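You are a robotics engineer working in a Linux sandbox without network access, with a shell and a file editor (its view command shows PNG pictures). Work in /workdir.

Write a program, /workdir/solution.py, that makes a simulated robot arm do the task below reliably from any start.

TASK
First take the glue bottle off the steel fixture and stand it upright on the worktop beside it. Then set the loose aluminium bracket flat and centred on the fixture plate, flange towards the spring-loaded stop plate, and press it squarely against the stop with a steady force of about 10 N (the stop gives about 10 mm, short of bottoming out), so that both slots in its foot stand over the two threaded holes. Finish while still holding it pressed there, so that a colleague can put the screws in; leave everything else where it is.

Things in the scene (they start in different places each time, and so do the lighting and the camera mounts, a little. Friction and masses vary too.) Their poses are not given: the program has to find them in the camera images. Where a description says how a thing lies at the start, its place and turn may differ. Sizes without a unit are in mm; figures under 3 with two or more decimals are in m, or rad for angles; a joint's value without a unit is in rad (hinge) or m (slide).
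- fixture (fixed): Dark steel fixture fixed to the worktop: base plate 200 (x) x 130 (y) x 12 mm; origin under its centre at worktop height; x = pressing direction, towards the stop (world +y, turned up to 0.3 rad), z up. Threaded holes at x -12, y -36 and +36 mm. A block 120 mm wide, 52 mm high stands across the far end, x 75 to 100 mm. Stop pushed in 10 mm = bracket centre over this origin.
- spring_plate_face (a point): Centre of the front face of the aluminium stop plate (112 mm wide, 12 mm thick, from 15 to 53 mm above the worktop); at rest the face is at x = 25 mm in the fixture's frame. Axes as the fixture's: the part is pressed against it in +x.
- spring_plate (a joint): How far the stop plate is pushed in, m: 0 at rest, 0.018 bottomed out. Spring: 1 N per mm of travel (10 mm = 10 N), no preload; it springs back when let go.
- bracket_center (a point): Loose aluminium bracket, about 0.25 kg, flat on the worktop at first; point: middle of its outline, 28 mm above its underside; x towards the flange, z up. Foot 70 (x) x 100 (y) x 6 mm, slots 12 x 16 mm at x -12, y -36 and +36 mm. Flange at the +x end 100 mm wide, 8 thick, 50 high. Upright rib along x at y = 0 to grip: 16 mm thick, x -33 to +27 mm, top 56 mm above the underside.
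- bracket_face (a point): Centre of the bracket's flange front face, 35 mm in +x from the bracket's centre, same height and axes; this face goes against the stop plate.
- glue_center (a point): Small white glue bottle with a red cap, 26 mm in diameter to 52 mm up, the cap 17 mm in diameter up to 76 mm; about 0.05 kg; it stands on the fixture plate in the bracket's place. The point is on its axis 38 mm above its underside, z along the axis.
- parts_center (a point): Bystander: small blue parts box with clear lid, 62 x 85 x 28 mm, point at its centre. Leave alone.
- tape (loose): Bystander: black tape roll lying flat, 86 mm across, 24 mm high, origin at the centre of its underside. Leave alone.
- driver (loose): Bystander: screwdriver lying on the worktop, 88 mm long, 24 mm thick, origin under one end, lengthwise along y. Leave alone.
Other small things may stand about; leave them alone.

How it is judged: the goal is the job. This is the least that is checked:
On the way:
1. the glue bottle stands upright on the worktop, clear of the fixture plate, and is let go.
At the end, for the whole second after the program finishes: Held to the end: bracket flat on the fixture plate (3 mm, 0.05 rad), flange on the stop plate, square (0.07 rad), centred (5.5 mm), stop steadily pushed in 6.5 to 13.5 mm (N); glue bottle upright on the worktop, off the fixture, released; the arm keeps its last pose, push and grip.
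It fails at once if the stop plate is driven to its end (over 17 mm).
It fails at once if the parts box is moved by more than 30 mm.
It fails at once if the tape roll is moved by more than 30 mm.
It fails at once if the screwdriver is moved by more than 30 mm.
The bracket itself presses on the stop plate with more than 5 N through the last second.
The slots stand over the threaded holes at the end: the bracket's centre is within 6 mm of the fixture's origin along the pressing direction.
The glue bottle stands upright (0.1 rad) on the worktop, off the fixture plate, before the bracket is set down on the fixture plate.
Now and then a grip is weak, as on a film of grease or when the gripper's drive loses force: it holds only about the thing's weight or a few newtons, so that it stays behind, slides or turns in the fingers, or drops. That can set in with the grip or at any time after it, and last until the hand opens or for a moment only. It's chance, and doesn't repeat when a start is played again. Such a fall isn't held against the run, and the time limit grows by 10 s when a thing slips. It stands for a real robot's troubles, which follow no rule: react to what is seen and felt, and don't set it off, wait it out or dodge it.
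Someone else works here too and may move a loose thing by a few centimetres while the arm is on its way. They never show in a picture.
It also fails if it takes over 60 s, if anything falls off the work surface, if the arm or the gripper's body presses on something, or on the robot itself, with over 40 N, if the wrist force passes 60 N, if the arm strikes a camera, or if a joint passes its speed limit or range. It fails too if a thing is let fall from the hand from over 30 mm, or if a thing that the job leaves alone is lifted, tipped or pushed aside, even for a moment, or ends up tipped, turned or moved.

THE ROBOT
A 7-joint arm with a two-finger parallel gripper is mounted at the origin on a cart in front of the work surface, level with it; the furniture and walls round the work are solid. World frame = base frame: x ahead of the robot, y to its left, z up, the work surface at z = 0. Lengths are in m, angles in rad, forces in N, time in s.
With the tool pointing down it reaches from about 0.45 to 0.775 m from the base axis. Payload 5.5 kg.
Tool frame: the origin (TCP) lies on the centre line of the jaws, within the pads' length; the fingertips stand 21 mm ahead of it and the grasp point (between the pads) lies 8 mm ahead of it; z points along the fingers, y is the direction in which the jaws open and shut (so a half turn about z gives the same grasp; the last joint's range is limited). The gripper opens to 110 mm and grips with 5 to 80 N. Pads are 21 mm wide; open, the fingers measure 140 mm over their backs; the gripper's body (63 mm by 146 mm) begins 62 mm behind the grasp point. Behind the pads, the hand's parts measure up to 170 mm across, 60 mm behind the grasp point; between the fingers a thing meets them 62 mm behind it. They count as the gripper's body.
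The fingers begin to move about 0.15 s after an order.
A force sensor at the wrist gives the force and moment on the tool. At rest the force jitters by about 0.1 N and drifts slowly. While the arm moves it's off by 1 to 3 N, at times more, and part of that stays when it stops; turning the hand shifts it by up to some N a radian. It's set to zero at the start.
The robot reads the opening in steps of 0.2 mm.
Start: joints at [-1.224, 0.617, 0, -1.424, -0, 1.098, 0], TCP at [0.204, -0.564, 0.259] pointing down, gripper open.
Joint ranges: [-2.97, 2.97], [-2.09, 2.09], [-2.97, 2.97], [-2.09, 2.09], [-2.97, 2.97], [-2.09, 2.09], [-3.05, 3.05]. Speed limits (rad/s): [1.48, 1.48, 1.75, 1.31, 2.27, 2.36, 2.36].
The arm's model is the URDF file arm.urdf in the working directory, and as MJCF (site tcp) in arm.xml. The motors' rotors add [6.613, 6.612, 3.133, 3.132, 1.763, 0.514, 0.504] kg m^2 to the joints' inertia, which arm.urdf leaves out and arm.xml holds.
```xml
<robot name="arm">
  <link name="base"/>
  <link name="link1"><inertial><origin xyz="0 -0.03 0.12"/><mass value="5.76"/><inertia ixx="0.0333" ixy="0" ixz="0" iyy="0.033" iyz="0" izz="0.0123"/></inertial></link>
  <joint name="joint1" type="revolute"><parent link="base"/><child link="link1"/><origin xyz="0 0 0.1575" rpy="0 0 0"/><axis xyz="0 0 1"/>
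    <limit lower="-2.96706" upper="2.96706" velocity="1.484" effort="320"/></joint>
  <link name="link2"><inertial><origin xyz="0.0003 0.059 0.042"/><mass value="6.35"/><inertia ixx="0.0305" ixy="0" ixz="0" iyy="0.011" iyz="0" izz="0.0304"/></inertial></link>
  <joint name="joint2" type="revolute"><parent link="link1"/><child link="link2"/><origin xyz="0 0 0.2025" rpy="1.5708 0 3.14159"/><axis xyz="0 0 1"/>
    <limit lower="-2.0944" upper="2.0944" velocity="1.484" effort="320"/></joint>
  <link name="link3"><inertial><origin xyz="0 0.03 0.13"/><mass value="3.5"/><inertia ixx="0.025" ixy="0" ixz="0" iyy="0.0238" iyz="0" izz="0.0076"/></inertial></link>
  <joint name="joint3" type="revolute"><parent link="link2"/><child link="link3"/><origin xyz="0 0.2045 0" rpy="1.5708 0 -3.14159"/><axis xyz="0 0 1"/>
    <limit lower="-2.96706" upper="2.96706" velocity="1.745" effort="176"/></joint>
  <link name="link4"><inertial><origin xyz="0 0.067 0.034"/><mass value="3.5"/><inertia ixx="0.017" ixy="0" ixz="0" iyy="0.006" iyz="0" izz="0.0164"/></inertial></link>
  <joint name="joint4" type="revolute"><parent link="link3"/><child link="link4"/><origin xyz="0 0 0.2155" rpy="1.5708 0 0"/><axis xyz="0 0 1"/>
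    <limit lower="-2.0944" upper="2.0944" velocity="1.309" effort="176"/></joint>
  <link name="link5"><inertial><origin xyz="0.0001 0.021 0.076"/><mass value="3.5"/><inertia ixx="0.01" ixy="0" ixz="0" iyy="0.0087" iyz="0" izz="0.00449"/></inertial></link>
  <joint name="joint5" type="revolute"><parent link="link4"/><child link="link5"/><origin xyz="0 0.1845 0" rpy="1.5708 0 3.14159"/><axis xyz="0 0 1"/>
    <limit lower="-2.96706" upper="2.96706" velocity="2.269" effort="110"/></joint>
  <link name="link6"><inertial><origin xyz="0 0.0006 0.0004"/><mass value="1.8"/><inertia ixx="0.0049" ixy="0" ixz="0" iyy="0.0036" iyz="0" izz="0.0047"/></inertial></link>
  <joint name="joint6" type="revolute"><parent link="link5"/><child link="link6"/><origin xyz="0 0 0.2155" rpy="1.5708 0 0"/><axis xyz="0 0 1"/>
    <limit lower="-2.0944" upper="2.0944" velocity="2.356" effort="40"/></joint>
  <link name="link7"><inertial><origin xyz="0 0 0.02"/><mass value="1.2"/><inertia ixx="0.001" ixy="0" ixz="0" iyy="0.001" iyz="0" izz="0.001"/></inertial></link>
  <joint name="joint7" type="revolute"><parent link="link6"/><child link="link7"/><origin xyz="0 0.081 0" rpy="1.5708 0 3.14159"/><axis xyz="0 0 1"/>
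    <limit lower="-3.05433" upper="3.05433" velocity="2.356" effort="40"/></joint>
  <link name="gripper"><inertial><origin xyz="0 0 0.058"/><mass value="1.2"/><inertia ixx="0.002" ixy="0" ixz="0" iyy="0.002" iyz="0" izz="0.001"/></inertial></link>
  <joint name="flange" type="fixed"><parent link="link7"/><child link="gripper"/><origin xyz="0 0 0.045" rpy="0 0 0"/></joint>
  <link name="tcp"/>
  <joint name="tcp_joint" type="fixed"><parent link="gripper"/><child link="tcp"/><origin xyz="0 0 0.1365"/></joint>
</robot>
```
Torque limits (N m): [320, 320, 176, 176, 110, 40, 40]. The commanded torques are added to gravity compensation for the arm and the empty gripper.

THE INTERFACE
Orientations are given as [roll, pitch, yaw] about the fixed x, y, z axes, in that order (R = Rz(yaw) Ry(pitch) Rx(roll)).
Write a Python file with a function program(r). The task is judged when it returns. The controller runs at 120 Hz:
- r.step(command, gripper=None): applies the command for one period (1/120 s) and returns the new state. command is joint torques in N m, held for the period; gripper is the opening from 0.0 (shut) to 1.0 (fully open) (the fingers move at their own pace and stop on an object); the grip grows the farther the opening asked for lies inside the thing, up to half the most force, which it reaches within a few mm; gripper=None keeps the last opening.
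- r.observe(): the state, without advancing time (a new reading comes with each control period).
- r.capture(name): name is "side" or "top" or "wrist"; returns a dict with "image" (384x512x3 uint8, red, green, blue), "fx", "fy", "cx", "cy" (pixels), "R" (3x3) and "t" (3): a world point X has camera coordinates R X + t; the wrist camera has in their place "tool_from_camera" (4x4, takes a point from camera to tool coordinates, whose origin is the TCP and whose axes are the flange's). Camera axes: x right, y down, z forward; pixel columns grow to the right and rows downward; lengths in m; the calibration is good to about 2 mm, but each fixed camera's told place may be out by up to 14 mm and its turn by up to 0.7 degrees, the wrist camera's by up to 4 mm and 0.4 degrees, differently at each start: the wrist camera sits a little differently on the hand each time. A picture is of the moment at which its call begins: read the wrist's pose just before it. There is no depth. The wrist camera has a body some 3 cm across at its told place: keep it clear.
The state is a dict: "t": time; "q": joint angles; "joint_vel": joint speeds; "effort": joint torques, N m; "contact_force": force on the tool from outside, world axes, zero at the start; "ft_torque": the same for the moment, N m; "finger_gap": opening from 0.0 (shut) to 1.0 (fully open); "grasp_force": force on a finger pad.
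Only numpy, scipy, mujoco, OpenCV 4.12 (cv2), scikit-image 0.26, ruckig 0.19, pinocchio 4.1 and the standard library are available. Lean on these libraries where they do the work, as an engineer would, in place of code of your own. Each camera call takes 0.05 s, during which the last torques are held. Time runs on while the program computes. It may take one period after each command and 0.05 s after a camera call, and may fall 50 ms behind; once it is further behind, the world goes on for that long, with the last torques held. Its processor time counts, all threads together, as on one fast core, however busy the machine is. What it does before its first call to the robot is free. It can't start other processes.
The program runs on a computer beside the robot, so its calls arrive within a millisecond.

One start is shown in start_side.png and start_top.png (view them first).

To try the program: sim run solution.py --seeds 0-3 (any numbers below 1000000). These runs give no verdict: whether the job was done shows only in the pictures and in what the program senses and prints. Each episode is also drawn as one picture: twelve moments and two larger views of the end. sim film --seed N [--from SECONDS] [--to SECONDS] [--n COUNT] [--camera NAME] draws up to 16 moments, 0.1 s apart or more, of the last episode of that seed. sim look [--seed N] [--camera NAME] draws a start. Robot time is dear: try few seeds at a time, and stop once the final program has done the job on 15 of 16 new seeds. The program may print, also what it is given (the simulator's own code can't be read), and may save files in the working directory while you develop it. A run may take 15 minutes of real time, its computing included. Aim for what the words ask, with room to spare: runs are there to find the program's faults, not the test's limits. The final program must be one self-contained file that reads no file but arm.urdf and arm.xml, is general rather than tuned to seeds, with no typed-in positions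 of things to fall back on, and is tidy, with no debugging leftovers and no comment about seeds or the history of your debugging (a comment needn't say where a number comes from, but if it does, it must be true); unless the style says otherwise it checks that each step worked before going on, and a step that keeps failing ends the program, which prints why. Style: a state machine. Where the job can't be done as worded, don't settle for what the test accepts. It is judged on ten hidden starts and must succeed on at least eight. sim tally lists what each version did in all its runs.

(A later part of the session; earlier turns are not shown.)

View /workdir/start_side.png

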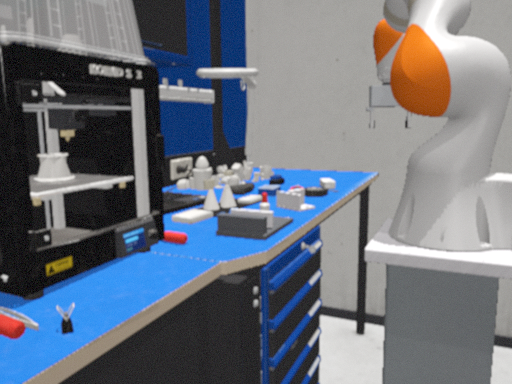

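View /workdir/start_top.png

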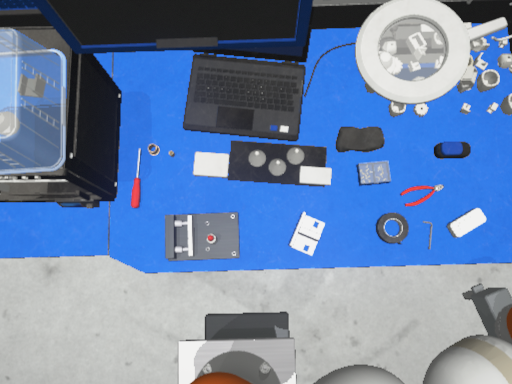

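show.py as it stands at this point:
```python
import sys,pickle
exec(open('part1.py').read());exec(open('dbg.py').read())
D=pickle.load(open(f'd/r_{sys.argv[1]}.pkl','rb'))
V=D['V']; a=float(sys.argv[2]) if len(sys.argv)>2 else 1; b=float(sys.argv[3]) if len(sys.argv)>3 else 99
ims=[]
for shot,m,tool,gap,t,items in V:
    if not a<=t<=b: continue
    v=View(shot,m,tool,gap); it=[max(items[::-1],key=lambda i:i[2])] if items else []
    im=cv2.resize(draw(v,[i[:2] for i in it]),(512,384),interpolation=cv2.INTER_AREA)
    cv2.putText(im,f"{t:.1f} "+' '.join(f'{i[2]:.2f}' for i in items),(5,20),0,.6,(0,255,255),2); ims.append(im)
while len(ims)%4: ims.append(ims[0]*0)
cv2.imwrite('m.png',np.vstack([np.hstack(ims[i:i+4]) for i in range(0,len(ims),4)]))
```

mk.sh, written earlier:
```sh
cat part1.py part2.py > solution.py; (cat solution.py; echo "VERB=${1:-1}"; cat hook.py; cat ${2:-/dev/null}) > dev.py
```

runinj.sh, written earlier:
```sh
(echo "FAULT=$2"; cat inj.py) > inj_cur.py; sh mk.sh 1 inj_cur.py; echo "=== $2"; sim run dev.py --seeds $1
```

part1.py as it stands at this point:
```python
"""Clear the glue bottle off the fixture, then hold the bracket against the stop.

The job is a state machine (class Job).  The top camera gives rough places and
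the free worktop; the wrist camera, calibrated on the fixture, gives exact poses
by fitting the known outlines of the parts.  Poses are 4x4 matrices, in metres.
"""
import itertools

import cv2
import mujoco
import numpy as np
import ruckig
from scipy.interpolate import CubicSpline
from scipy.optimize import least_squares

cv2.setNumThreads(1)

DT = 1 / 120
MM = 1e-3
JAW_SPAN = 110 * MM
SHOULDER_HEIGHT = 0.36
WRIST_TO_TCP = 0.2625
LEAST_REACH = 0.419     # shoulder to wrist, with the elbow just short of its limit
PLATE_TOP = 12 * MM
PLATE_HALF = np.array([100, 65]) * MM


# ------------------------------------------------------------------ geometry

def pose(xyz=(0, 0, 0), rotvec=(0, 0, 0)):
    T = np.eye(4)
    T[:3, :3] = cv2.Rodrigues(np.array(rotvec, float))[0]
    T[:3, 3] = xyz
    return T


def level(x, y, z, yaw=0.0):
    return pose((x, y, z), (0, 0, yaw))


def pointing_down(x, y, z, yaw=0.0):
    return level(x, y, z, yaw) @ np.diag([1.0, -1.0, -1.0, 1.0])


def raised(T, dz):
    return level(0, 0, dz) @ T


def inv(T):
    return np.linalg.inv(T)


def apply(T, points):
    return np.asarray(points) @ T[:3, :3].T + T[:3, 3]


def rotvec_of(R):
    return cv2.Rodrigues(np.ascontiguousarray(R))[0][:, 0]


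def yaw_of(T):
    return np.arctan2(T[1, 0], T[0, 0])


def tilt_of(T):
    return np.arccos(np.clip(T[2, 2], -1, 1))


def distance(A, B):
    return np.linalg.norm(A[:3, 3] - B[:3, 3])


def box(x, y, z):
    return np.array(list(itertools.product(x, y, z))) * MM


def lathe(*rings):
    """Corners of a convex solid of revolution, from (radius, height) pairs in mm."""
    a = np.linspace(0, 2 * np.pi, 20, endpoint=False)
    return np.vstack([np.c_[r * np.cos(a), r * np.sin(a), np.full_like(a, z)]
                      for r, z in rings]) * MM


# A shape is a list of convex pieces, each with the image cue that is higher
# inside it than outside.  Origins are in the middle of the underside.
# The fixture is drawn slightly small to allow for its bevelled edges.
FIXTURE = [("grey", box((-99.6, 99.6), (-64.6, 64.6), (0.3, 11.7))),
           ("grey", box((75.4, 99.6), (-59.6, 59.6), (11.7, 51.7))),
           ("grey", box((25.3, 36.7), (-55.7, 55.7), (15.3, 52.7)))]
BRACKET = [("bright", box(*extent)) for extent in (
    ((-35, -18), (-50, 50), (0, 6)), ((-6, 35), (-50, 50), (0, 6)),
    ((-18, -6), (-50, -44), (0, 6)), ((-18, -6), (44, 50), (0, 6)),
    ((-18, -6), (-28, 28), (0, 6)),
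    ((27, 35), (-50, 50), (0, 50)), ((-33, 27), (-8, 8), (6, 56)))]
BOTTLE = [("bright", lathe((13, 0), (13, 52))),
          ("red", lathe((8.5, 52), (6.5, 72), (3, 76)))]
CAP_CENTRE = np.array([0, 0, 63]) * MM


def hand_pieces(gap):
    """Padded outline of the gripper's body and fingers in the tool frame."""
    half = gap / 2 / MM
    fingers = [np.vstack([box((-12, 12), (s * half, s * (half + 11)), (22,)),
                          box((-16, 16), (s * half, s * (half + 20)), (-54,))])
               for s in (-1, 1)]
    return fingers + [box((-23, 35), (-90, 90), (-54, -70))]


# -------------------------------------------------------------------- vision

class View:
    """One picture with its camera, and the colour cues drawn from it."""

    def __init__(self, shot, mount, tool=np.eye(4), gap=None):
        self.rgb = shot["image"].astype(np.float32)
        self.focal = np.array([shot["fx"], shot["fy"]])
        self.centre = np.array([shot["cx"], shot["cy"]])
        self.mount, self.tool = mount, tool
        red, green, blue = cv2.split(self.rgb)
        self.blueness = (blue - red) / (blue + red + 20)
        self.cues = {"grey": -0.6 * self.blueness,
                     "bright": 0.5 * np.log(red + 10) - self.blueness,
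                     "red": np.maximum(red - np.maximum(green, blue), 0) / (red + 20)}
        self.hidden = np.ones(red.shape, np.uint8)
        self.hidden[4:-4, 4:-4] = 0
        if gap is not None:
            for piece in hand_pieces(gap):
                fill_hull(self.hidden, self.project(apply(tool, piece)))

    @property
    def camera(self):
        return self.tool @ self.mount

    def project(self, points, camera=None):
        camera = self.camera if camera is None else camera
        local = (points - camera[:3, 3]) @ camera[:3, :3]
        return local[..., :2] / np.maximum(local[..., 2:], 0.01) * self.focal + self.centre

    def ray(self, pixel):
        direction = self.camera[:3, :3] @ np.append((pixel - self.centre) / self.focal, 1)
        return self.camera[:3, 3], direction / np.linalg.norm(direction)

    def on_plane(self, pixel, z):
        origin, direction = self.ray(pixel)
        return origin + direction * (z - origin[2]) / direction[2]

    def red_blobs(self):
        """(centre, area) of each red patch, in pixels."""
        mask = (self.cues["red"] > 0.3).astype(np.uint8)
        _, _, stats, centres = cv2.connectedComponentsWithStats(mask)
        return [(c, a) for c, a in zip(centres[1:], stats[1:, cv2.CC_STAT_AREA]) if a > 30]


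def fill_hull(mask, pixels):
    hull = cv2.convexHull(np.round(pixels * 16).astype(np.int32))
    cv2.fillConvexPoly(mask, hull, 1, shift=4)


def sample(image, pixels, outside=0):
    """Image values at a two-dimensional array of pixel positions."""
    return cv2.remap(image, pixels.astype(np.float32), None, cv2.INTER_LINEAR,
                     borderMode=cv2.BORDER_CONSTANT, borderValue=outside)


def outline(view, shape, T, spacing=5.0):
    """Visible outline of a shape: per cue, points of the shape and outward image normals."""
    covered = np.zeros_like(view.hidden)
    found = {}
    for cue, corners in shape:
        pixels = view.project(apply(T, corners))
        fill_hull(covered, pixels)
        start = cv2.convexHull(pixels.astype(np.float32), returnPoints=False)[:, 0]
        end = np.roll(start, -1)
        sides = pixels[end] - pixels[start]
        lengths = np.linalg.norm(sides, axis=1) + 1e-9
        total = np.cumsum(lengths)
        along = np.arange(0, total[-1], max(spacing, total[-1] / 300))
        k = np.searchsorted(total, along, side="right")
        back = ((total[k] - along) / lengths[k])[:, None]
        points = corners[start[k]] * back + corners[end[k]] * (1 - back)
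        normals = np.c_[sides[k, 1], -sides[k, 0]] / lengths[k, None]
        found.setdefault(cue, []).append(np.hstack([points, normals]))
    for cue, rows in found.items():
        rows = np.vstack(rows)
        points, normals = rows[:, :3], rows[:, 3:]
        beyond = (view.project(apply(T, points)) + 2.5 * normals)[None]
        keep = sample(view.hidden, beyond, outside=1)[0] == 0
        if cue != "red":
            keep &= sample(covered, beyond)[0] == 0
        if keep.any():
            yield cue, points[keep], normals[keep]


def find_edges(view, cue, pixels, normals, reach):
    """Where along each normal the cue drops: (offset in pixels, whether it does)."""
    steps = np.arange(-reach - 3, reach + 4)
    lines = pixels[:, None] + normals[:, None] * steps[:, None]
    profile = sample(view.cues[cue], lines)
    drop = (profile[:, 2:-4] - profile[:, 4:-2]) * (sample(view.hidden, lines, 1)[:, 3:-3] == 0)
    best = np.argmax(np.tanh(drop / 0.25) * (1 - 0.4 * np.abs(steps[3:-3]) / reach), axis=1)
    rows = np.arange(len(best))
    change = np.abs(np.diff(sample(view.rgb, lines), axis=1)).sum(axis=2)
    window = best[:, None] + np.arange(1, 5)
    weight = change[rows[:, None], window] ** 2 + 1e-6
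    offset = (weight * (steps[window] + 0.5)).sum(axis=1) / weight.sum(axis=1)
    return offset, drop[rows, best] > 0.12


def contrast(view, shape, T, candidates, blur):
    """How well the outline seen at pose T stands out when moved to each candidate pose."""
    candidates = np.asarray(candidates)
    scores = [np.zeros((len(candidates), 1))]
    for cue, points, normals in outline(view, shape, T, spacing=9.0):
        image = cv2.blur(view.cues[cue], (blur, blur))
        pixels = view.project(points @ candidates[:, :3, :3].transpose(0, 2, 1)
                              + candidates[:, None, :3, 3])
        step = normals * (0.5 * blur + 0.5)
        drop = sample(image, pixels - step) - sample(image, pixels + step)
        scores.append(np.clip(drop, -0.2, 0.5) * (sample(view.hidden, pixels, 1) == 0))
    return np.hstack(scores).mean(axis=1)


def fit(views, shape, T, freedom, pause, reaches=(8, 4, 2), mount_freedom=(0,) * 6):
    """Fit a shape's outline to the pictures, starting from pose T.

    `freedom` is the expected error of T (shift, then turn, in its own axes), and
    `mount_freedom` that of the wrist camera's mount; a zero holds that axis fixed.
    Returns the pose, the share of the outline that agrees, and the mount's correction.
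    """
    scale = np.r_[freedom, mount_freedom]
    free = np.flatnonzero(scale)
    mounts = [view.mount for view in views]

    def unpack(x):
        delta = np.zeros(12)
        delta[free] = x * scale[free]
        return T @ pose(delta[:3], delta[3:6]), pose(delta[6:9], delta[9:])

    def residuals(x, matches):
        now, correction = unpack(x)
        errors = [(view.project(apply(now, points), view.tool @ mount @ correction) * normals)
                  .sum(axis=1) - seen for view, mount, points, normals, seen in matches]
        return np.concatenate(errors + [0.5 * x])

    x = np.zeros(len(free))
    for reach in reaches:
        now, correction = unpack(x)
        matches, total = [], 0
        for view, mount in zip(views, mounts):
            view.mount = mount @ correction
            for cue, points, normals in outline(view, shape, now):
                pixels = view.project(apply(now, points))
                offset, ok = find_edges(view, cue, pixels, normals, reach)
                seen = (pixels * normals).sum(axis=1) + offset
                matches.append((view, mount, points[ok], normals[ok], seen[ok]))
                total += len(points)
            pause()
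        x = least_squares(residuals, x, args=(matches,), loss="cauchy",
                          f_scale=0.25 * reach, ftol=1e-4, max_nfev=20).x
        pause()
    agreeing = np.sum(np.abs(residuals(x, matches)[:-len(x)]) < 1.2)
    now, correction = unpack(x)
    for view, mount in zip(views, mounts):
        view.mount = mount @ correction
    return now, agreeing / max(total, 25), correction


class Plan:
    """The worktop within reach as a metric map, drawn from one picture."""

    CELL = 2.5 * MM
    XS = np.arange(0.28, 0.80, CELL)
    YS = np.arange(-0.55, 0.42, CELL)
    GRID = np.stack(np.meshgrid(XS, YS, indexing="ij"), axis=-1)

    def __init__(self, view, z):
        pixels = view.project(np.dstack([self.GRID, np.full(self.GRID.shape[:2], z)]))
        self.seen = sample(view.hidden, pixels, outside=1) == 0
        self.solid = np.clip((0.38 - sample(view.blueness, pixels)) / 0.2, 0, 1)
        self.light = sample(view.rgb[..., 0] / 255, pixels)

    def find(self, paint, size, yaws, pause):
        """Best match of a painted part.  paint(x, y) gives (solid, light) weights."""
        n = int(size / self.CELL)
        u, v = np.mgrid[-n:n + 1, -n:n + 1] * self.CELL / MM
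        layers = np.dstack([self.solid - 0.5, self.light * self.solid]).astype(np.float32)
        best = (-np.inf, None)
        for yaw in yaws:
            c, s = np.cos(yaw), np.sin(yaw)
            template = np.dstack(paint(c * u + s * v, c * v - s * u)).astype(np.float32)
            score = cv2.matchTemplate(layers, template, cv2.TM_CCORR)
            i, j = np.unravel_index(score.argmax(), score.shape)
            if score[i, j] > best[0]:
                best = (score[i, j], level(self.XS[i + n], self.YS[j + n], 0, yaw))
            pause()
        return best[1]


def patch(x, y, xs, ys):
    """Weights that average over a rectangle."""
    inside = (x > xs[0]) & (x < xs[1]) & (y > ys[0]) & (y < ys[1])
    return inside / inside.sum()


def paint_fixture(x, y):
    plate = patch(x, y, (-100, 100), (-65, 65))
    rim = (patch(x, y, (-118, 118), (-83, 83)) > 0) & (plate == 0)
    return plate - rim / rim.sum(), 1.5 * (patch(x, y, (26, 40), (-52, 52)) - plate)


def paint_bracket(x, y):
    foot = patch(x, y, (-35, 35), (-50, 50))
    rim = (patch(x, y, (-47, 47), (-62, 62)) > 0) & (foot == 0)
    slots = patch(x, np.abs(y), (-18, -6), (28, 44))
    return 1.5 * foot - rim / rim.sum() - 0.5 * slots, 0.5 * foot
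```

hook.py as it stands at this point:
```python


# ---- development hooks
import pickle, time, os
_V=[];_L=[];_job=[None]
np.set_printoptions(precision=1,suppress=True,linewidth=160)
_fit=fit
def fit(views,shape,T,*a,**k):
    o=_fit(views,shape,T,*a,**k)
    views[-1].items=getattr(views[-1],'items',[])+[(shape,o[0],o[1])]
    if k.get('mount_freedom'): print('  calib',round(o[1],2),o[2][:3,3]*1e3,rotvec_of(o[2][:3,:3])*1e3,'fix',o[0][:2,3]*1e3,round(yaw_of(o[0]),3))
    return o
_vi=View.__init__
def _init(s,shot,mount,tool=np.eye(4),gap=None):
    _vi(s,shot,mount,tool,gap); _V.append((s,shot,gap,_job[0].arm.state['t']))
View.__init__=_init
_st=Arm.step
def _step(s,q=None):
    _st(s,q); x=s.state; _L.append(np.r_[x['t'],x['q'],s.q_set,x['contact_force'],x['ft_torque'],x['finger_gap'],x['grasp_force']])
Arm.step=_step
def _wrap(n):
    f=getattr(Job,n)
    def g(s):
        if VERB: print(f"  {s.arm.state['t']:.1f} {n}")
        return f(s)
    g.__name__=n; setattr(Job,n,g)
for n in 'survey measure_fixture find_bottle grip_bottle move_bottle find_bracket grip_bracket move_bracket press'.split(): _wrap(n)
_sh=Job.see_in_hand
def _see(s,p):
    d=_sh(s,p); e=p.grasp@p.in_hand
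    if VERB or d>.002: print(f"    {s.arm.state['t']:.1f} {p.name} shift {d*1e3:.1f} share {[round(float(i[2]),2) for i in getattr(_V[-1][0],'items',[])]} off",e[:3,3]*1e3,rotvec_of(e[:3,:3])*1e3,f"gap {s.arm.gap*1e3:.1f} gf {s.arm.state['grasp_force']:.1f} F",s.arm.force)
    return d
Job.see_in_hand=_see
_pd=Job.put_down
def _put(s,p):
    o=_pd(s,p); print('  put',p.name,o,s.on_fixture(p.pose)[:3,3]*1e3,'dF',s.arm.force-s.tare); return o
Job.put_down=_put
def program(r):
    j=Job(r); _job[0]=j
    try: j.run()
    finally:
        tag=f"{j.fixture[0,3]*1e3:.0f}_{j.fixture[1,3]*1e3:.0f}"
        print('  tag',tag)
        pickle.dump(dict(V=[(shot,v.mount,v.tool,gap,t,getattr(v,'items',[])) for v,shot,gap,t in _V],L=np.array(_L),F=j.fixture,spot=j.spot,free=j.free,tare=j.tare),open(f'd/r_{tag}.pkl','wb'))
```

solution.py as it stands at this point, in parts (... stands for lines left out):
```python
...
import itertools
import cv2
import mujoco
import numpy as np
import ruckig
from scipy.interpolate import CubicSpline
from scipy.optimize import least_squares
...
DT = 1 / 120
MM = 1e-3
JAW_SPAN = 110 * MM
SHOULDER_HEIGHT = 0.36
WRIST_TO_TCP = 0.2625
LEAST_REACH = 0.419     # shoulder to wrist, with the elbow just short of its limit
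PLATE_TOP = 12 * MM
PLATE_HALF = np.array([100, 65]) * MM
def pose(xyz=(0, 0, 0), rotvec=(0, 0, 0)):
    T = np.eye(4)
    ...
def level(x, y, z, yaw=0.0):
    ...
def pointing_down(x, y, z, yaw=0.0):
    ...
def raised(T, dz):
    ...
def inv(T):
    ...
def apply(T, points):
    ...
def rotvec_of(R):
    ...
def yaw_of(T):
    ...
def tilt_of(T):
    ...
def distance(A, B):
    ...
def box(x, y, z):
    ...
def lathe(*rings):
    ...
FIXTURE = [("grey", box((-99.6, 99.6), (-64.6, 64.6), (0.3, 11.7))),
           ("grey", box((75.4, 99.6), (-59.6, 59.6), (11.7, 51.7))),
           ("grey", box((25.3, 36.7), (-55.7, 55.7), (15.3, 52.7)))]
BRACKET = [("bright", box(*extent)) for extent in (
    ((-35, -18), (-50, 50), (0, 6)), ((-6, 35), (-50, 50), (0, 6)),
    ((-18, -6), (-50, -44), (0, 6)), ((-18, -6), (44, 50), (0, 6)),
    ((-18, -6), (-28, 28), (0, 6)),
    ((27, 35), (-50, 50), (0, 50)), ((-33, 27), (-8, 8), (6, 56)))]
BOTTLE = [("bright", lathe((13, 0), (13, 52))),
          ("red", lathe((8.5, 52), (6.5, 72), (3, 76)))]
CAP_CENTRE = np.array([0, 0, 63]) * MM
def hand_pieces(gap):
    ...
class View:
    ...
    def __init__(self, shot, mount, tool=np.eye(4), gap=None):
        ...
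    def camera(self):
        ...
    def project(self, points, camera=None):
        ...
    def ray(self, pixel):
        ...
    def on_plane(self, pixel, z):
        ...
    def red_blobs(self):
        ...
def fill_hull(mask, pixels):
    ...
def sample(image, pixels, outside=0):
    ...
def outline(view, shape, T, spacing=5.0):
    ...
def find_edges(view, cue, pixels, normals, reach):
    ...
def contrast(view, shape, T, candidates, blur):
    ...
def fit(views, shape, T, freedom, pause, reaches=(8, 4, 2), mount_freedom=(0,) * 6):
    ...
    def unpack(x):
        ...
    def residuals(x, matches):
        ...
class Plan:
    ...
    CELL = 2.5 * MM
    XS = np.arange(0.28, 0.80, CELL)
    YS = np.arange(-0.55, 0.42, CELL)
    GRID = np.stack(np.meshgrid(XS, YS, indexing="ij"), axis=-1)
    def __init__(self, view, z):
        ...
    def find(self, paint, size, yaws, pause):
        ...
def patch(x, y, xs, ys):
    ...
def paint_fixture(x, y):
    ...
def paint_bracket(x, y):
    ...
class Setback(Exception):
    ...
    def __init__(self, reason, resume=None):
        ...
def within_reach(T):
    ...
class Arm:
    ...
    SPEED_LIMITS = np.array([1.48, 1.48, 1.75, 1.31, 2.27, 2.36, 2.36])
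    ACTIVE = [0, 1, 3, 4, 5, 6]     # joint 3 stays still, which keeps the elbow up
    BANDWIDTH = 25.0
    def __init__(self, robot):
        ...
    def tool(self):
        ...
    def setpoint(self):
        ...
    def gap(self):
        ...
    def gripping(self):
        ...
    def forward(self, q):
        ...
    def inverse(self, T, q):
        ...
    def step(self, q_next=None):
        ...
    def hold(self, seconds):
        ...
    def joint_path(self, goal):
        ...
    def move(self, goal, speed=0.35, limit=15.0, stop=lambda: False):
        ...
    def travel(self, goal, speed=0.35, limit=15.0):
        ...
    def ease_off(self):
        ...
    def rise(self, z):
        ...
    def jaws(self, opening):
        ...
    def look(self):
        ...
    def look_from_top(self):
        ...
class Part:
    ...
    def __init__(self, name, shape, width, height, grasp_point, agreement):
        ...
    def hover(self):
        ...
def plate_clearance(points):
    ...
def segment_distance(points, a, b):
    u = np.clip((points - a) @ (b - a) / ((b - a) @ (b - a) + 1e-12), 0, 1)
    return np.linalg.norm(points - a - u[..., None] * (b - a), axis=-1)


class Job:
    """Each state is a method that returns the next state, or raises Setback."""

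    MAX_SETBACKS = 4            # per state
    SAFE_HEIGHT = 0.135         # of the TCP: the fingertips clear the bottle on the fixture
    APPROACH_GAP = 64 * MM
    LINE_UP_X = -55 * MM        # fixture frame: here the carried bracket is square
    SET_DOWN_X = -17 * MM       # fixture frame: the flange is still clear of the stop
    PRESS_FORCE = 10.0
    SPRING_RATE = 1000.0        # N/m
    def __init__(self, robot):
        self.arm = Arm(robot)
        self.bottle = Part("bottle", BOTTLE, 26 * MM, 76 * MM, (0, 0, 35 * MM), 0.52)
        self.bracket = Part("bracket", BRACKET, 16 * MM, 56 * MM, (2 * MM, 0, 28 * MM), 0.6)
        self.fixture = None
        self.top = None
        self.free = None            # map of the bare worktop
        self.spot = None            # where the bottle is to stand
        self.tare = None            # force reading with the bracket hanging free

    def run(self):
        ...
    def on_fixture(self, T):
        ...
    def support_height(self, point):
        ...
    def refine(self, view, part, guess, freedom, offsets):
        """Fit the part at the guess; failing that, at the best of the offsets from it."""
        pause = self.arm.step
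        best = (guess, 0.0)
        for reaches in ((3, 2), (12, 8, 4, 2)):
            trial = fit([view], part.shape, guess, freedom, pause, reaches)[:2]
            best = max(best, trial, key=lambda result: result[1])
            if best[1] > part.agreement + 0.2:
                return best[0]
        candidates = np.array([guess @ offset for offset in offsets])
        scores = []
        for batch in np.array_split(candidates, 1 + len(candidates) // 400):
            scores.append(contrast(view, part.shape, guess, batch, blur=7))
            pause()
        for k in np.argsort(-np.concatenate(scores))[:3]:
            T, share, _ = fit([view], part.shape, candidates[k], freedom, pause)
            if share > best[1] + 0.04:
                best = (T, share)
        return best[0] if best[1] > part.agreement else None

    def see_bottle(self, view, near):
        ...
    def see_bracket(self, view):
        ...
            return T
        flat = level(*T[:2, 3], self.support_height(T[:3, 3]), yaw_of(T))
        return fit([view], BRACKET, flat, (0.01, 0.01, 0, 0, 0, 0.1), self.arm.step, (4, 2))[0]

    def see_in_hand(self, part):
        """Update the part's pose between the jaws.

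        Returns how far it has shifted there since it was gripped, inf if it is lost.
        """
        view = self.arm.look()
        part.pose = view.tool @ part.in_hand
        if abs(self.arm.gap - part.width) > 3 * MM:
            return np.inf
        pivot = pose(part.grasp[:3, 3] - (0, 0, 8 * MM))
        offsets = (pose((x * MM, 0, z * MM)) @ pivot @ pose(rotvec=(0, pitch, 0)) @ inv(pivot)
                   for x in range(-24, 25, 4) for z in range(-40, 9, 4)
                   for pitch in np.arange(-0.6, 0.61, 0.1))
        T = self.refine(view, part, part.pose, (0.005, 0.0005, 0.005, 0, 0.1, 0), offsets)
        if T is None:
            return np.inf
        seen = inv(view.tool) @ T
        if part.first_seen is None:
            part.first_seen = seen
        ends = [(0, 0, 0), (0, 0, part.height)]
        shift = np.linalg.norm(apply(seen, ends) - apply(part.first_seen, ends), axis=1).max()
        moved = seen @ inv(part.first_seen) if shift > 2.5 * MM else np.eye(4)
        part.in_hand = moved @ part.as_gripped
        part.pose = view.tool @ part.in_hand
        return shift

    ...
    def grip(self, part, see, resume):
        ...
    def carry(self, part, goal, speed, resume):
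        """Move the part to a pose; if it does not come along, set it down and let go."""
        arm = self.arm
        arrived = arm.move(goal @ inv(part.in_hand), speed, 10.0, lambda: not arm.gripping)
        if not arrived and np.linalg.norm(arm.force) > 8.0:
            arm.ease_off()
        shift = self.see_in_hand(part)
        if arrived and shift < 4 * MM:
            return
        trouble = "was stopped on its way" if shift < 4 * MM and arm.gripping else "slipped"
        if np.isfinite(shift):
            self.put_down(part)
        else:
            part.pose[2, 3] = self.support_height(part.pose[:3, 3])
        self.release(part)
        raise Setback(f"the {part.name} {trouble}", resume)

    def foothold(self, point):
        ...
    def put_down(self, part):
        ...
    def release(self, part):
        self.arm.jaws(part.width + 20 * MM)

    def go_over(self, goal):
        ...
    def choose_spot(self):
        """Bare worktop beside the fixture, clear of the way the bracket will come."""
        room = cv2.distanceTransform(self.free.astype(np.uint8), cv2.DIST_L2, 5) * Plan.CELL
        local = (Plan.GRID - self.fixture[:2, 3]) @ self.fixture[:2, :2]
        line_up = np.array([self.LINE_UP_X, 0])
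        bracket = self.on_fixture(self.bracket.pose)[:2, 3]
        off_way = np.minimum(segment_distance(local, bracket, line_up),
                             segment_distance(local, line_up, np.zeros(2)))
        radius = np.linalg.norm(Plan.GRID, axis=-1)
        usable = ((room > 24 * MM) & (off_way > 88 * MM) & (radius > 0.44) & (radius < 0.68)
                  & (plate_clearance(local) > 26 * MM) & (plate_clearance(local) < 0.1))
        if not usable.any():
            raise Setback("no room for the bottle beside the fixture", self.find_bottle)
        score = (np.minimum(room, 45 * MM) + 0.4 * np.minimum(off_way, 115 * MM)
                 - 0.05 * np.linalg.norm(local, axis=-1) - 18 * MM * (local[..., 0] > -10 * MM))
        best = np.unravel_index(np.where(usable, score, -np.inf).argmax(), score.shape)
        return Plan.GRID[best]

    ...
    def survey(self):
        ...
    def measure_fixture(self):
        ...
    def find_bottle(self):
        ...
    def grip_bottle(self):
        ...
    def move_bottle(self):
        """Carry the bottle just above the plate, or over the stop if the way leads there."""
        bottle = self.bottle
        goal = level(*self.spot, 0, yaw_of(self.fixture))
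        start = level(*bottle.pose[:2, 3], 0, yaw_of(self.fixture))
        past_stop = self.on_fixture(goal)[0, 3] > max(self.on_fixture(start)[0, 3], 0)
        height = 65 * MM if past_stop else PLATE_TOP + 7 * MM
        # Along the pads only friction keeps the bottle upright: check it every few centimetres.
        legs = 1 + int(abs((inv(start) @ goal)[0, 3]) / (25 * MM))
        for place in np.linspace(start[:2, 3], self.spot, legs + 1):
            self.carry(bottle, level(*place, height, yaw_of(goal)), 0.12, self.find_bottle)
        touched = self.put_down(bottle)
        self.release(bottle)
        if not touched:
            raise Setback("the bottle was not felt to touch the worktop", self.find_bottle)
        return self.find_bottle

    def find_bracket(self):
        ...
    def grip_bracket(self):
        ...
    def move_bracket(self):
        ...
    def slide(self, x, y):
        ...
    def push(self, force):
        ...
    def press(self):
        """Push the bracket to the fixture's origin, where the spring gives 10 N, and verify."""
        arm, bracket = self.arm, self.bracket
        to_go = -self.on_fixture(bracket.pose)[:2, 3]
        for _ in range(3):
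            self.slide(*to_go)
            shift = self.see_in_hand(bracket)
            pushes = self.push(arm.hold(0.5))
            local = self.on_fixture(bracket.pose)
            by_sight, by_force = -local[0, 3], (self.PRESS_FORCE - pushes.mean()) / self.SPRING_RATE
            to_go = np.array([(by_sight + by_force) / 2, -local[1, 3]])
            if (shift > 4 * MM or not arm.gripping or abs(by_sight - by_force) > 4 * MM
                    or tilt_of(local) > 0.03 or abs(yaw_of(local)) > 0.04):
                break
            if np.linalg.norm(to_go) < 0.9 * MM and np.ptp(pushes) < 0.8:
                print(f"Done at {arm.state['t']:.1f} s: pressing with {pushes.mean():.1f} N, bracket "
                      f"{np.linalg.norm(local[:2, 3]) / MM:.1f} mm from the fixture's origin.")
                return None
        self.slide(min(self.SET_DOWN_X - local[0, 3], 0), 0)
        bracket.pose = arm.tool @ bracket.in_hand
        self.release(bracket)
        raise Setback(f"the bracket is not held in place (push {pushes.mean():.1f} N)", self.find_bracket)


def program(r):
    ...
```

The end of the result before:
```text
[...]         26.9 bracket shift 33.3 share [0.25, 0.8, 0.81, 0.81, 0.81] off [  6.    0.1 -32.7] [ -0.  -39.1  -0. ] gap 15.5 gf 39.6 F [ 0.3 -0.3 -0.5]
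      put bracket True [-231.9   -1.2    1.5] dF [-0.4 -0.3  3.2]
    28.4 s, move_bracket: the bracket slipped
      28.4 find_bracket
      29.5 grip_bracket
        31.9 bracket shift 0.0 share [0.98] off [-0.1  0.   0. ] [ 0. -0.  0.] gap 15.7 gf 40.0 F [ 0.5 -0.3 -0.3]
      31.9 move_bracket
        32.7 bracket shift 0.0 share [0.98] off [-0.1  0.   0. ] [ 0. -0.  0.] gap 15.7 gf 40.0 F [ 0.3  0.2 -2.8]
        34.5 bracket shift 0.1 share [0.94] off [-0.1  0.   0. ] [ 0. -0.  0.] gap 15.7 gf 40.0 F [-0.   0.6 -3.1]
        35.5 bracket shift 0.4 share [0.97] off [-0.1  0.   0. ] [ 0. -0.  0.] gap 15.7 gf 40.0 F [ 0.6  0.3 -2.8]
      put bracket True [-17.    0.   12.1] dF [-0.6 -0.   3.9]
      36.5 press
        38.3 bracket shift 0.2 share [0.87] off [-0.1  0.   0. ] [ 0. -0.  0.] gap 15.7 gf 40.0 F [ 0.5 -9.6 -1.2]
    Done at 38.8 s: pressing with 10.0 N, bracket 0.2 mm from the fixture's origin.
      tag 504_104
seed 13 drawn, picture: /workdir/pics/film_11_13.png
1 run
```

```bash
cd /workdir; python show.py 470_38 5.5 25
```

View /workdir/m.png

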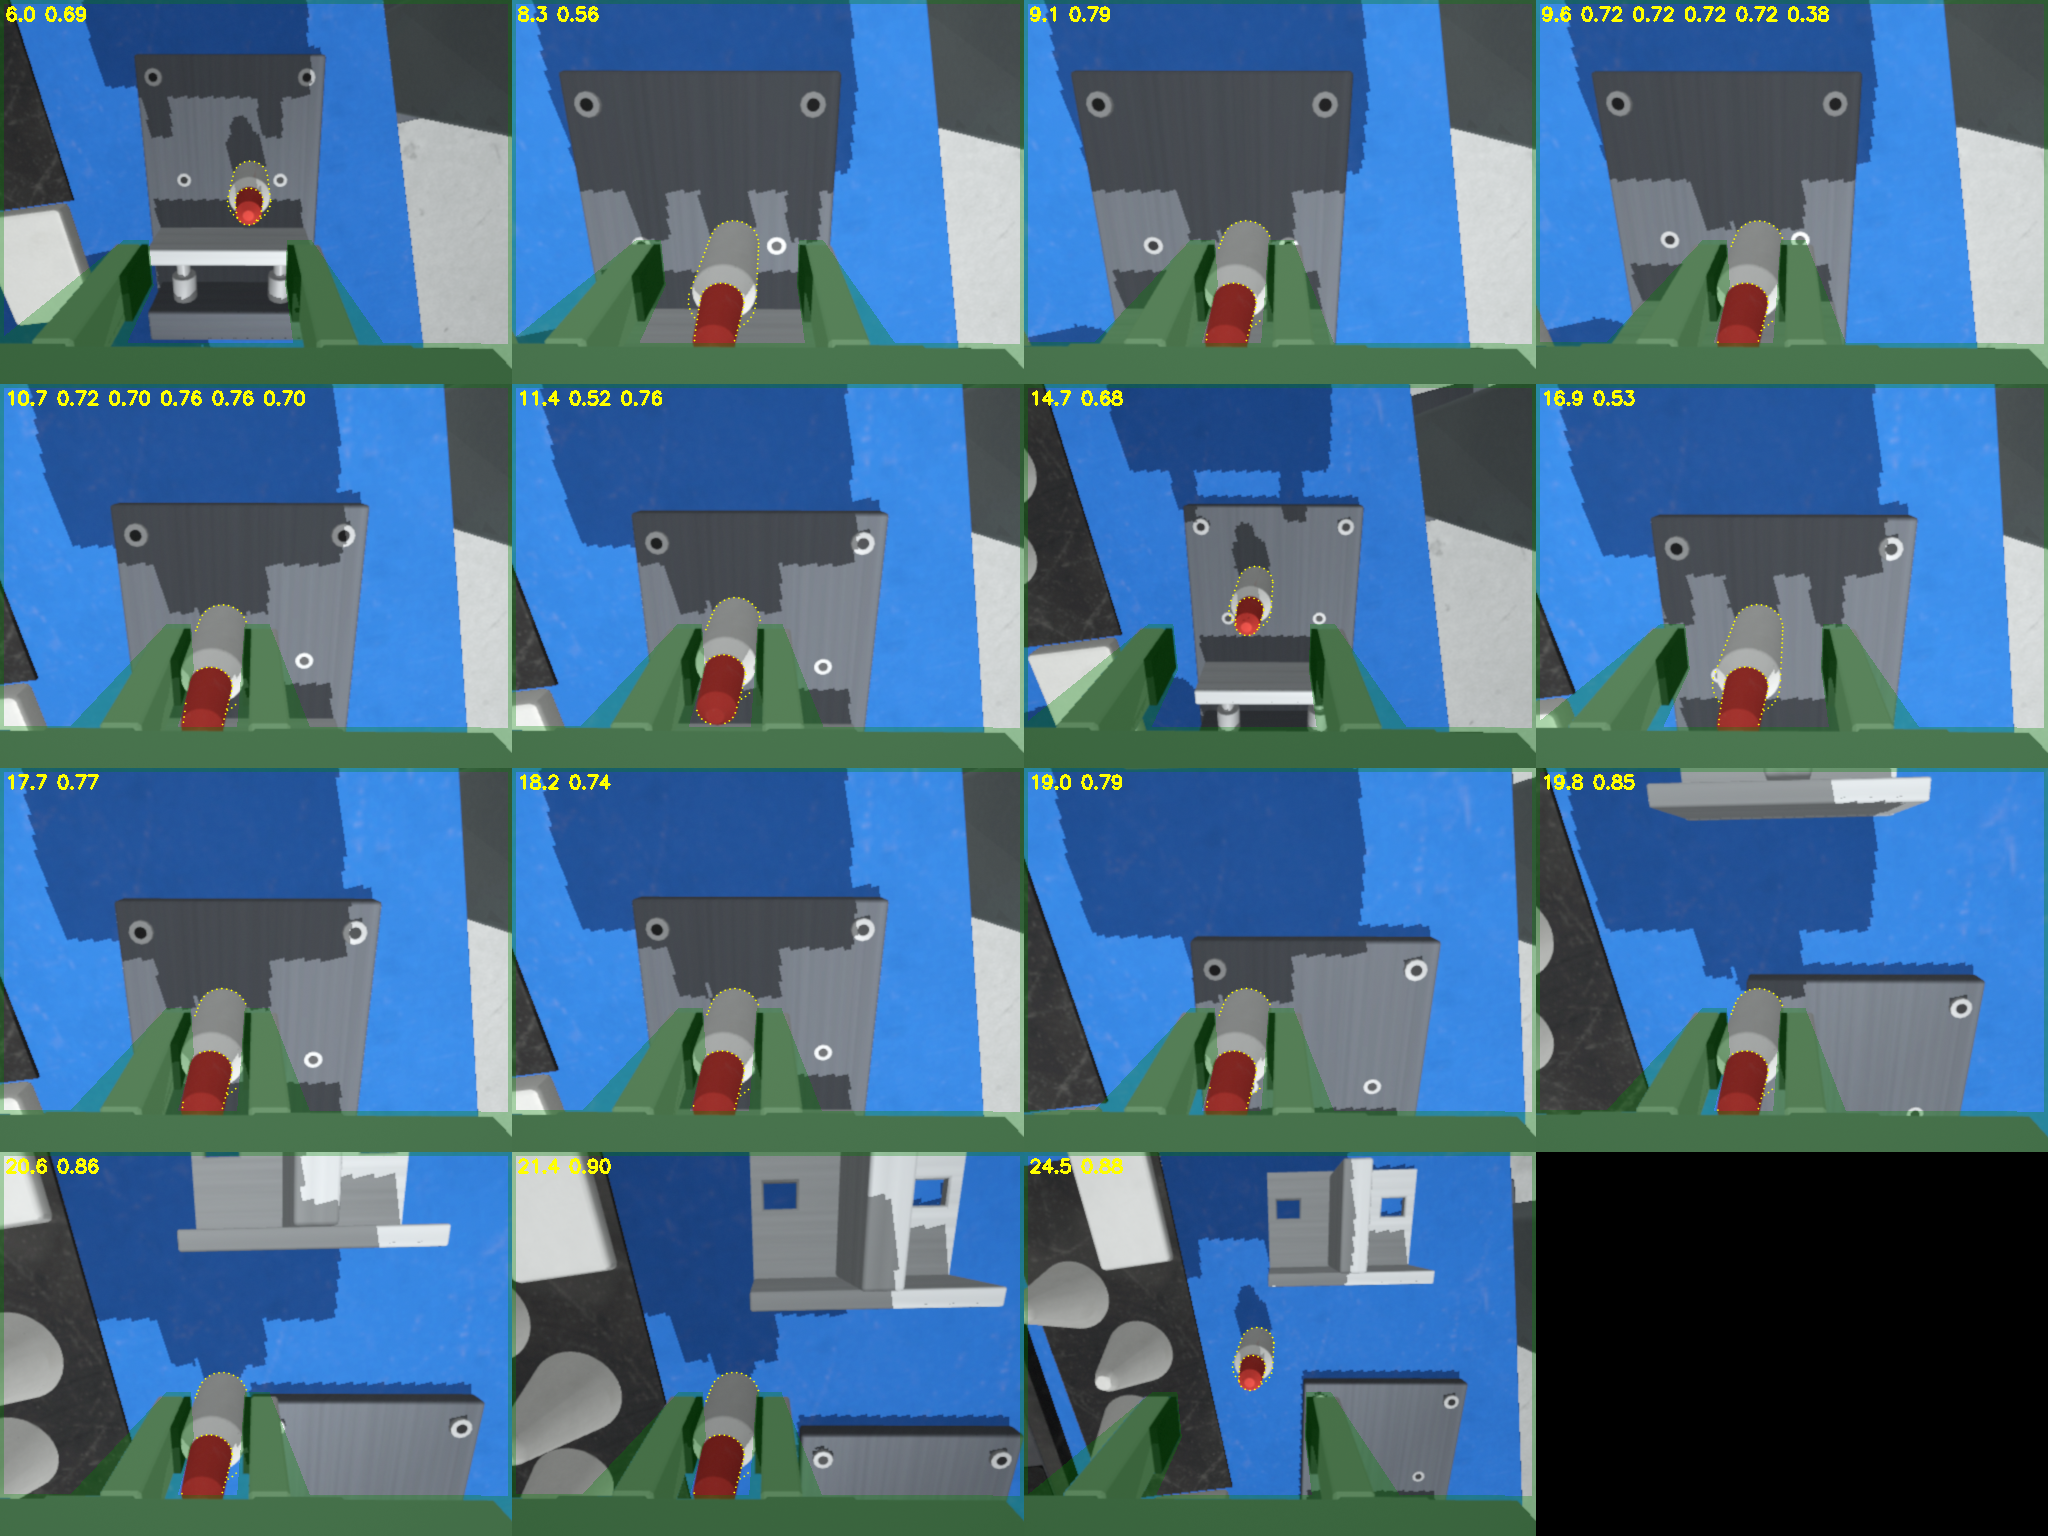

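```bash
cd /workdir; cat > t3.py <<'E'
exec(open('part1.py').read());exec(open('dbg.py').read())
import pickle,glob
no=lambda:None
S=[]
for f in glob.glob('d/r_*.pkl'):
    D=pickle.load(open(f,'rb'))
    for shot,m,tool,gap,t,items in D['V']:
        if items and len(items[0][0])==2 and gap>.04: S.append((View(shot,m,tool,gap),items[0][1]))
print(len(S))
def sc(sh):
    return np.mean([fit([v],sh,level(*T[:3,3]),(.003,.003,0,0,0,0),no,(4,2))[1] for v,T in S[::2]])
def err(p):
    sh=[("red", lathe((p[0], p[1]), (p[2], p[3]), (p[4], p[5])))];E=[]
    for v,T in S[::2]:
        T=fit([v],BOTTLE[:1]+sh,level(*T[:3,3]),(.003,.003,0,0,0,0),no,(3,))[0]
        for cue,pt,n in outline(v,sh,T,2):
            o,ok=find_edges(v,cue,v.project(apply(T,pt)),n,3);E+=list(np.minimum(abs(o),2))
    return np.mean(E)
p=np.array([8.5,52,6.5,72,3,76.]);b=err(p);print(b)
for st in (.6,.3,.15):
  for it in range(2):
    for i in range(6):
        for s in (1,-1):
            q=p.copy();q[i]+=s*st*(2 if i%2 else 1);e=err(q)
            if e<b:p,b=q,e;break
  print(p,b)
E
OMP_NUM_THREADS=1 python t3.py
cat > t4.py <<'E'
exec(open('solution.py').read())
import pickle
c=pickle.load(open('d/p0_top.pkl','rb'));no=lambda:None
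T=np.eye(4);T[:3,:3]=c['R'];T[:3,3]=c['t'];ims=[]
for i in [1,2,3,4,5,6]+list(range(8,32)):
    im=cv2.imread(f'pics/look_{i}.png');c['image']=im[...,::-1].copy();v=View(c,inv(T));P=Plan(v,.012)
    j=Job.__new__(Job);j.fixture=P.find(paint_fixture,.145,np.pi/2+np.arange(-.4,.41,.05),no)
    j.bracket=Part('b',BRACKET,0,0,(0,0,0),0);j.bracket.pose=P.find(paint_bracket,.08,np.arange(0,6.28,.15),no);j.free=Plan(v,0).solid<.5
    for T2 in (j.fixture,j.bracket.pose):
        a,b=v.project(apply(T2,[(0,0,0),(.06,0,0)])).astype(int);cv2.arrowedLine(im,tuple(a),tuple(b),(0,255,0),1)
    try:
        s=j.choose_spot();a=v.project(np.r_[s,0]).astype(int);cv2.circle(im,tuple(a),5,(0,255,255),-1);cv2.circle(im,tuple(a),13,(0,255,255),1)
    except Setback as e:print(i,e)
    ims.append(im[130:280,100:420])
cv2.imwrite('m.png',np.vstack([np.hstack(ims[i:i+5]) for i in range(0,30,5)]))
E
sed -i 's/np.minimum(room, 45 \* MM)/np.minimum(room, 42 * MM)/; s/- 18 \* MM \* (local/- 25 * MM * (local/' part2.py; sh mk.sh; OMP_NUM_THREADS=1 python t4.py
```

View /workdir/m.png

```text
25
0.5367353173547522
[ 8.5 50.8  7.1 70.8  3.6 76. ] 0.21365367995854598
[ 8.5 50.2  7.1 70.8  4.2 76.6] 0.17416134148054138
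[ 8.5 50.2  7.1 70.8  4.2 76.6] 0.17416134148054138
```

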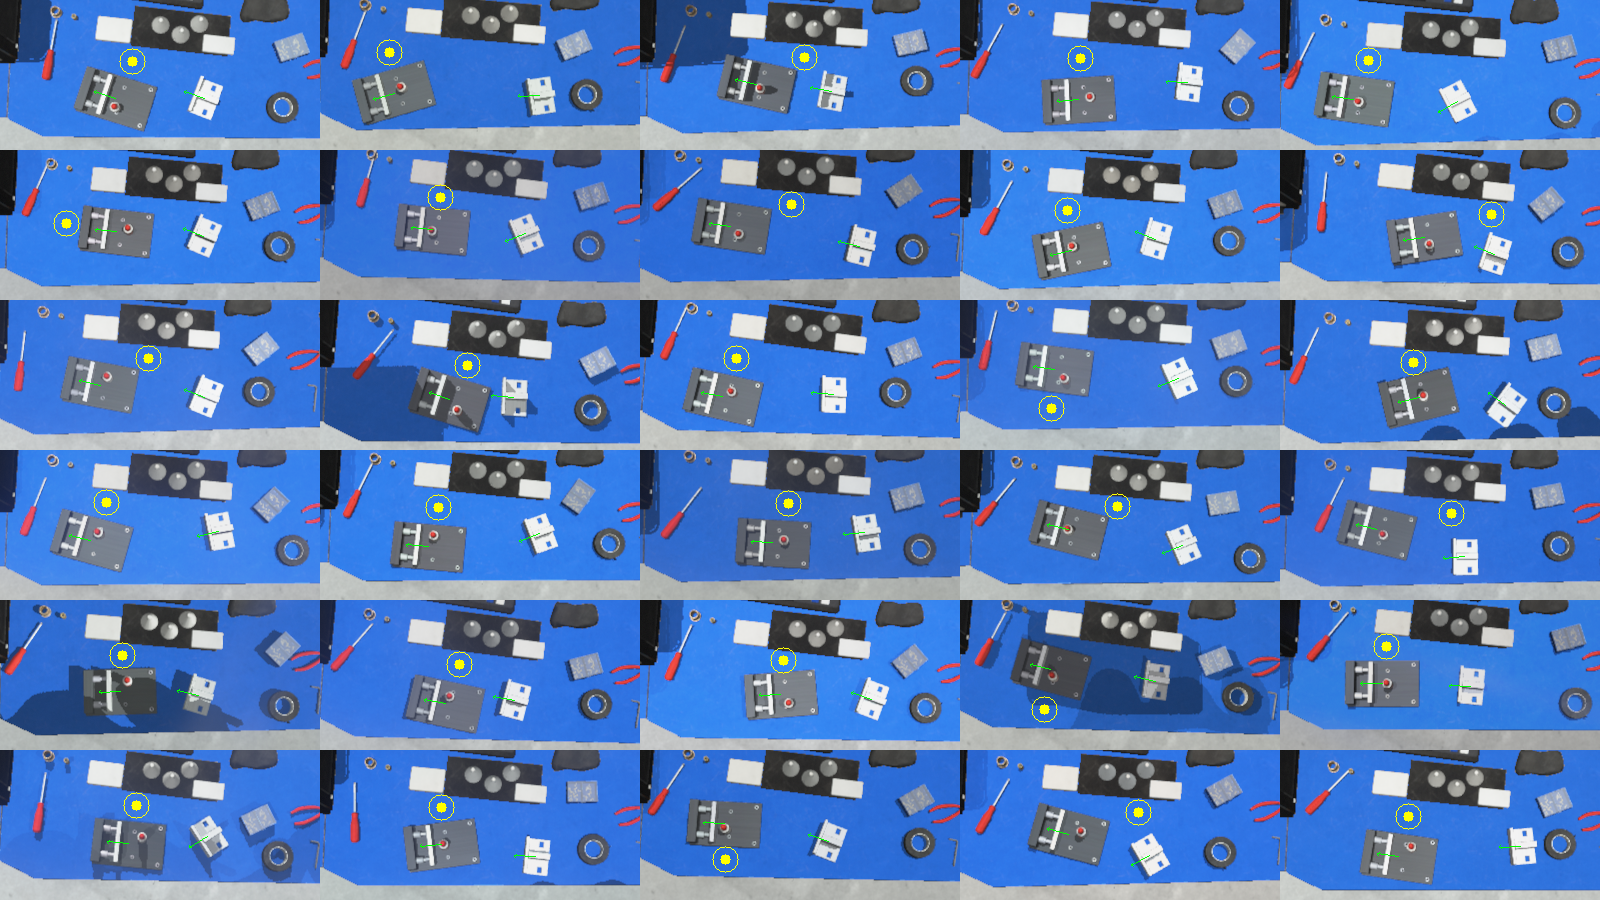

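```bash
cd /workdir; python - <<'E'
def rep(a,b):
    global s
    assert a in s,a
    s=s.replace(a,b)
s=open('part1.py').read()
rep("lathe((8.5, 52), (6.5, 72), (3, 76))","lathe((8.5, 50.5), (7.1, 71), (4, 76.3))")
rep("lathe((13, 0), (13, 52))","lathe((13, 0), (13, 51))")
rep("drop[rows, best] > 0.12","drop[rows, best] > 0.07")
open('part1.py','w').write(s)
s=open('part2.py').read()
rep('''        Returns how far it has shifted there since it was gripped, inf if it is lost.''','''        Returns how far it has shifted there, across the line of sight, since it was
        gripped; inf if it is lost.''')
rep('''        ends = [(0, 0, 0), (0, 0, part.height)]
        shift = np.linalg.norm(apply(seen, ends) - apply(part.first_seen, ends), axis=1).max()
        moved = seen @ inv(part.first_seen) if shift > 2.5 * MM else np.eye(4)
''','''        marks = [(0, 0, 0), (0, 0, 0.7 * part.height)]
        now, before = apply(seen, marks), apply(part.first_seen, marks)
        sight = before - view.mount[:3, 3]
        sight /= np.linalg.norm(sight, axis=1, keepdims=True)
        shift = np.linalg.norm(np.cross(now - before, sight), axis=1).max()
        moved = seen @ inv(part.first_seen) if shift > 2 * MM else np.eye(4)
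''')
s=s.replace("shift < 4 * MM","shift < self.SLIP").replace("shift > 4 * MM","shift > self.SLIP")
rep("    PRESS_FORCE = 10.0\n","    SLIP = 3 * MM               # a part that shifts more in the jaws is gripped anew\n    PRESS_FORCE = 10.0\n")
rep("(0, 0, 35 * MM), 0.52)","(0, 0, 35 * MM), 0.45)")
rep("if best[1] > part.agreement + 0.2:","if best[1] > 0.75:")
rep("part.width + 20 * MM","part.width + 14 * MM")
rep("room > 24 * MM","room > 26 * MM")
rep("- 25 * MM * (local","- 40 * MM * (local")
rep("legs = 1 + int(abs((inv(start) @ goal)[0, 3]) / (25 * MM))","legs = 1 if past_stop else 1 + int(abs((inv(start) @ goal)[0, 3]) / (30 * MM))")
open('part2.py','w').write(s)
E
sed -i "s/  put',p.name,o,/  put',p.name,o,/" hook.py
sh runinj.sh 5 "('move_bracket',1.95,9,0.0166)"; sh runinj.sh 6 "('move_bottle',1.12,9,0.0262)"
```

```text
=== ('move_bracket',1.95,9,0.0166)
seed 5: ran (36.87 s)
  peaks (forces smoothed over 0.04 s; joint_speed as a share of its limit): {'wrist_N': 9.72, 'joint_speed': 0.64}
  printed:
      0.0 survey
      0.6 measure_fixture
      calib 0.92 [-0.7  4.6 -2.8] [ 1.2 -0.6  0. ] fix [487.7  37.2] 1.438
      5.5 find_bottle
      5.9 grip_bottle
        9.0 bottle shift 0.0 share [0.92] off [0.3 0.  0. ] [0. 0. 0.] gap 25.3 gf 40.0 F [ 0.3 -0.1  0.1]
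      9.0 move_bottle
        10.0 bottle shift 0.1 share [0.86] off [0.3 0.  0. ] [0. 0. 0.] gap 25.3 gf 40.0 F [ 0.5 -0.1 -0.6]
        12.5 bottle shift 0.1 share [0.91] off [0.3 0.  0. ] [0. 0. 0.] gap 25.3 gf 40.0 F [ 0.4 -0.  -0.4]
      put bottle True [197.4 -59.3   0.1] dF [-0.8 -0.4  3.2]
      15.6 find_bottle
      16.7 find_bracket
      19.5 grip_bracket
        21.9 bracket shift 0.0 share [1.0] off [-0.5  0.   0. ] [0. 0. 0.] gap 15.7 gf 40.0 F [ 0.6 -0.4  0.3]
      21.9 move_bracket
        22.7 bracket shift 0.1 share [1.0] off [-0.5  0.   0. ] [0. 0. 0.] gap 15.7 gf 40.0 F [ 0.3 -0.2 -2.8]
        24.5 bracket shift 5.4 share [0.59, 0.65, 0.82, 0.82, 0.86] off [  6.2   0.3 -21.2] [ 0.  32.6  0. ] gap 16.6 gf 0.0 F [ 0.1 -0.4  0.1]
      put bracket False [-74.3  -2.2   9.5] dF [-0.4 -0.1  0.3]
    26.6 s, move_bracket: the bracket slipped
      26.6 find_bracket
      27.7 grip_bracket
        30.0 bracket shift 0.0 share [0.76] off [-0.1  0.  -1.2] [ 0.  76.2  0. ] gap 15.7 gf 39.9 F [ 0.2  0.1 -0.5]
      30.0 move_bracket
        30.8 bracket shift 0.3 share [0.8] off [-0.1  0.  -1.2] [ 0.  76.2  0. ] gap 15.7 gf 39.9 F [ 0.4 -0.1 -3. ]
        31.5 bracket shift 0.7 share [0.83] off [-0.1  0.  -1.2] [ 0.  76.2  0. ] gap 15.7 gf 39.9 F [ 0.4 -0.5 -2.6]
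        32.5 bracket shift 0.7 share [0.85] off [-0.1  0.  -1.2] [ 0.  76.2  0. ] gap 15.7 gf 39.9 F [ 0.2 -0.1 -2.6]
      put bracket True [-16.9  -0.   13.4] dF [-0.6 -0.2  6.4]
      33.3 press
        35.1 bracket shift 0.6 share [0.86] off [-0.1  0.  -1.2] [ 0.  76.2  0. ] gap 15.7 gf 39.9 F [-1.  -8.6 -1.2]
    Done at 35.6 s: pressing with 8.7 N, bracket 0.3 mm from the fixture's origin.
      tag 488_37
seed 5 drawn, picture: /workdir/pics/film_12_5.png
1 run
=== ('move_bottle',1.12,9,0.0262)
seed 6: ran (32.57 s)
  peaks (forces smoothed over 0.04 s; joint_speed as a share of its limit): {'wrist_N': 12.49, 'joint_speed': 0.65}
  printed:
      0.0 survey
      0.6 measure_fixture
      calib 0.99 [-1.   0.3  0.8] [2.  1.1 4.9] fix [474.6  41.4] 1.492
      5.5 find_bottle
      6.0 grip_bottle
        8.9 bottle shift 0.0 share [0.92] off [0.1 0.  0. ] [0. 0. 0.] gap 25.3 gf 40.0 F [-0.   0.1  0.1]
      8.9 move_bottle
        9.3 bottle shift 1.3 share [0.93] off [0.1 0.  0. ] [0. 0. 0.] gap 25.8 gf 4.2 F [ 0.2 -0.5 -0.5]
      put bottle False [ 0.2  7.8 14.5] dF [-0.6 -0.2  2.6]
    10.4 s, move_bottle: the bottle slipped
      10.4 find_bottle
      11.4 grip_bottle
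        14.3 bottle shift 0.0 share [0.93] off [ 0.1  0.  -0. ] [ 0. -0.  0.] gap 25.3 gf 40.0 F [ 0.2 -0.3 -0.1]
      14.3 move_bottle
        14.9 bottle shift 0.0 share [0.93] off [ 0.1  0.  -0. ] [ 0. -0.  0.] gap 25.3 gf 40.0 F [-0.1  0.1 -0.1]
        16.3 bottle shift 0.1 share [0.92] off [ 0.1  0.  -0. ] [ 0. -0.  0.] gap 25.3 gf 40.0 F [-0.2 -0.1 -0.5]
      put bottle True [-11.3 -96.6   0. ] dF [-0.8  0.1  2.9]
      18.2 find_bottle
      19.3 find_bracket
      21.8 grip_bracket
        24.1 bracket shift 0.0 share [0.95] off [-1.2  0.  -1.1] [ 0.  80.1  0. ] gap 15.7 gf 40.0 F [-0.2 -0.1 -0.4]
      24.1 move_bracket
        25.0 bracket shift 0.0 share [0.97] off [-1.2  0.  -1.1] [ 0.  80.1  0. ] gap 15.7 gf 40.0 F [-0.1 -0.2 -2.8]
        26.9 bracket shift 0.1 share [0.79] off [-1.2  0.  -1.1] [ 0.  80.1  0. ] gap 15.7 gf 40.0 F [ 0.1 -0.2 -2.9]
        27.9 bracket shift 0.1 share [0.87] off [-1.2  0.  -1.1] [ 0.  80.1  0. ] gap 15.7 gf 40.0 F [-0.1 -0.2 -3. ]
      put bracket True [-17.  -0.  12.] dF [-1.3 -0.3  4.6]
      29.0 press
        30.8 bracket shift 0.1 share [0.79] off [-1.2  0.  -1.1] [ 0.  80.1  0. ] gap 15.7 gf 40.0 F [-0.4 -9.6 -0.8]
    Done at 31.3 s: pressing with 9.8 N, bracket 0.3 mm from the fixture's origin.
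      tag 475_41
seed 6 drawn, picture: /workdir/pics/film_13_6.png
1 run
```

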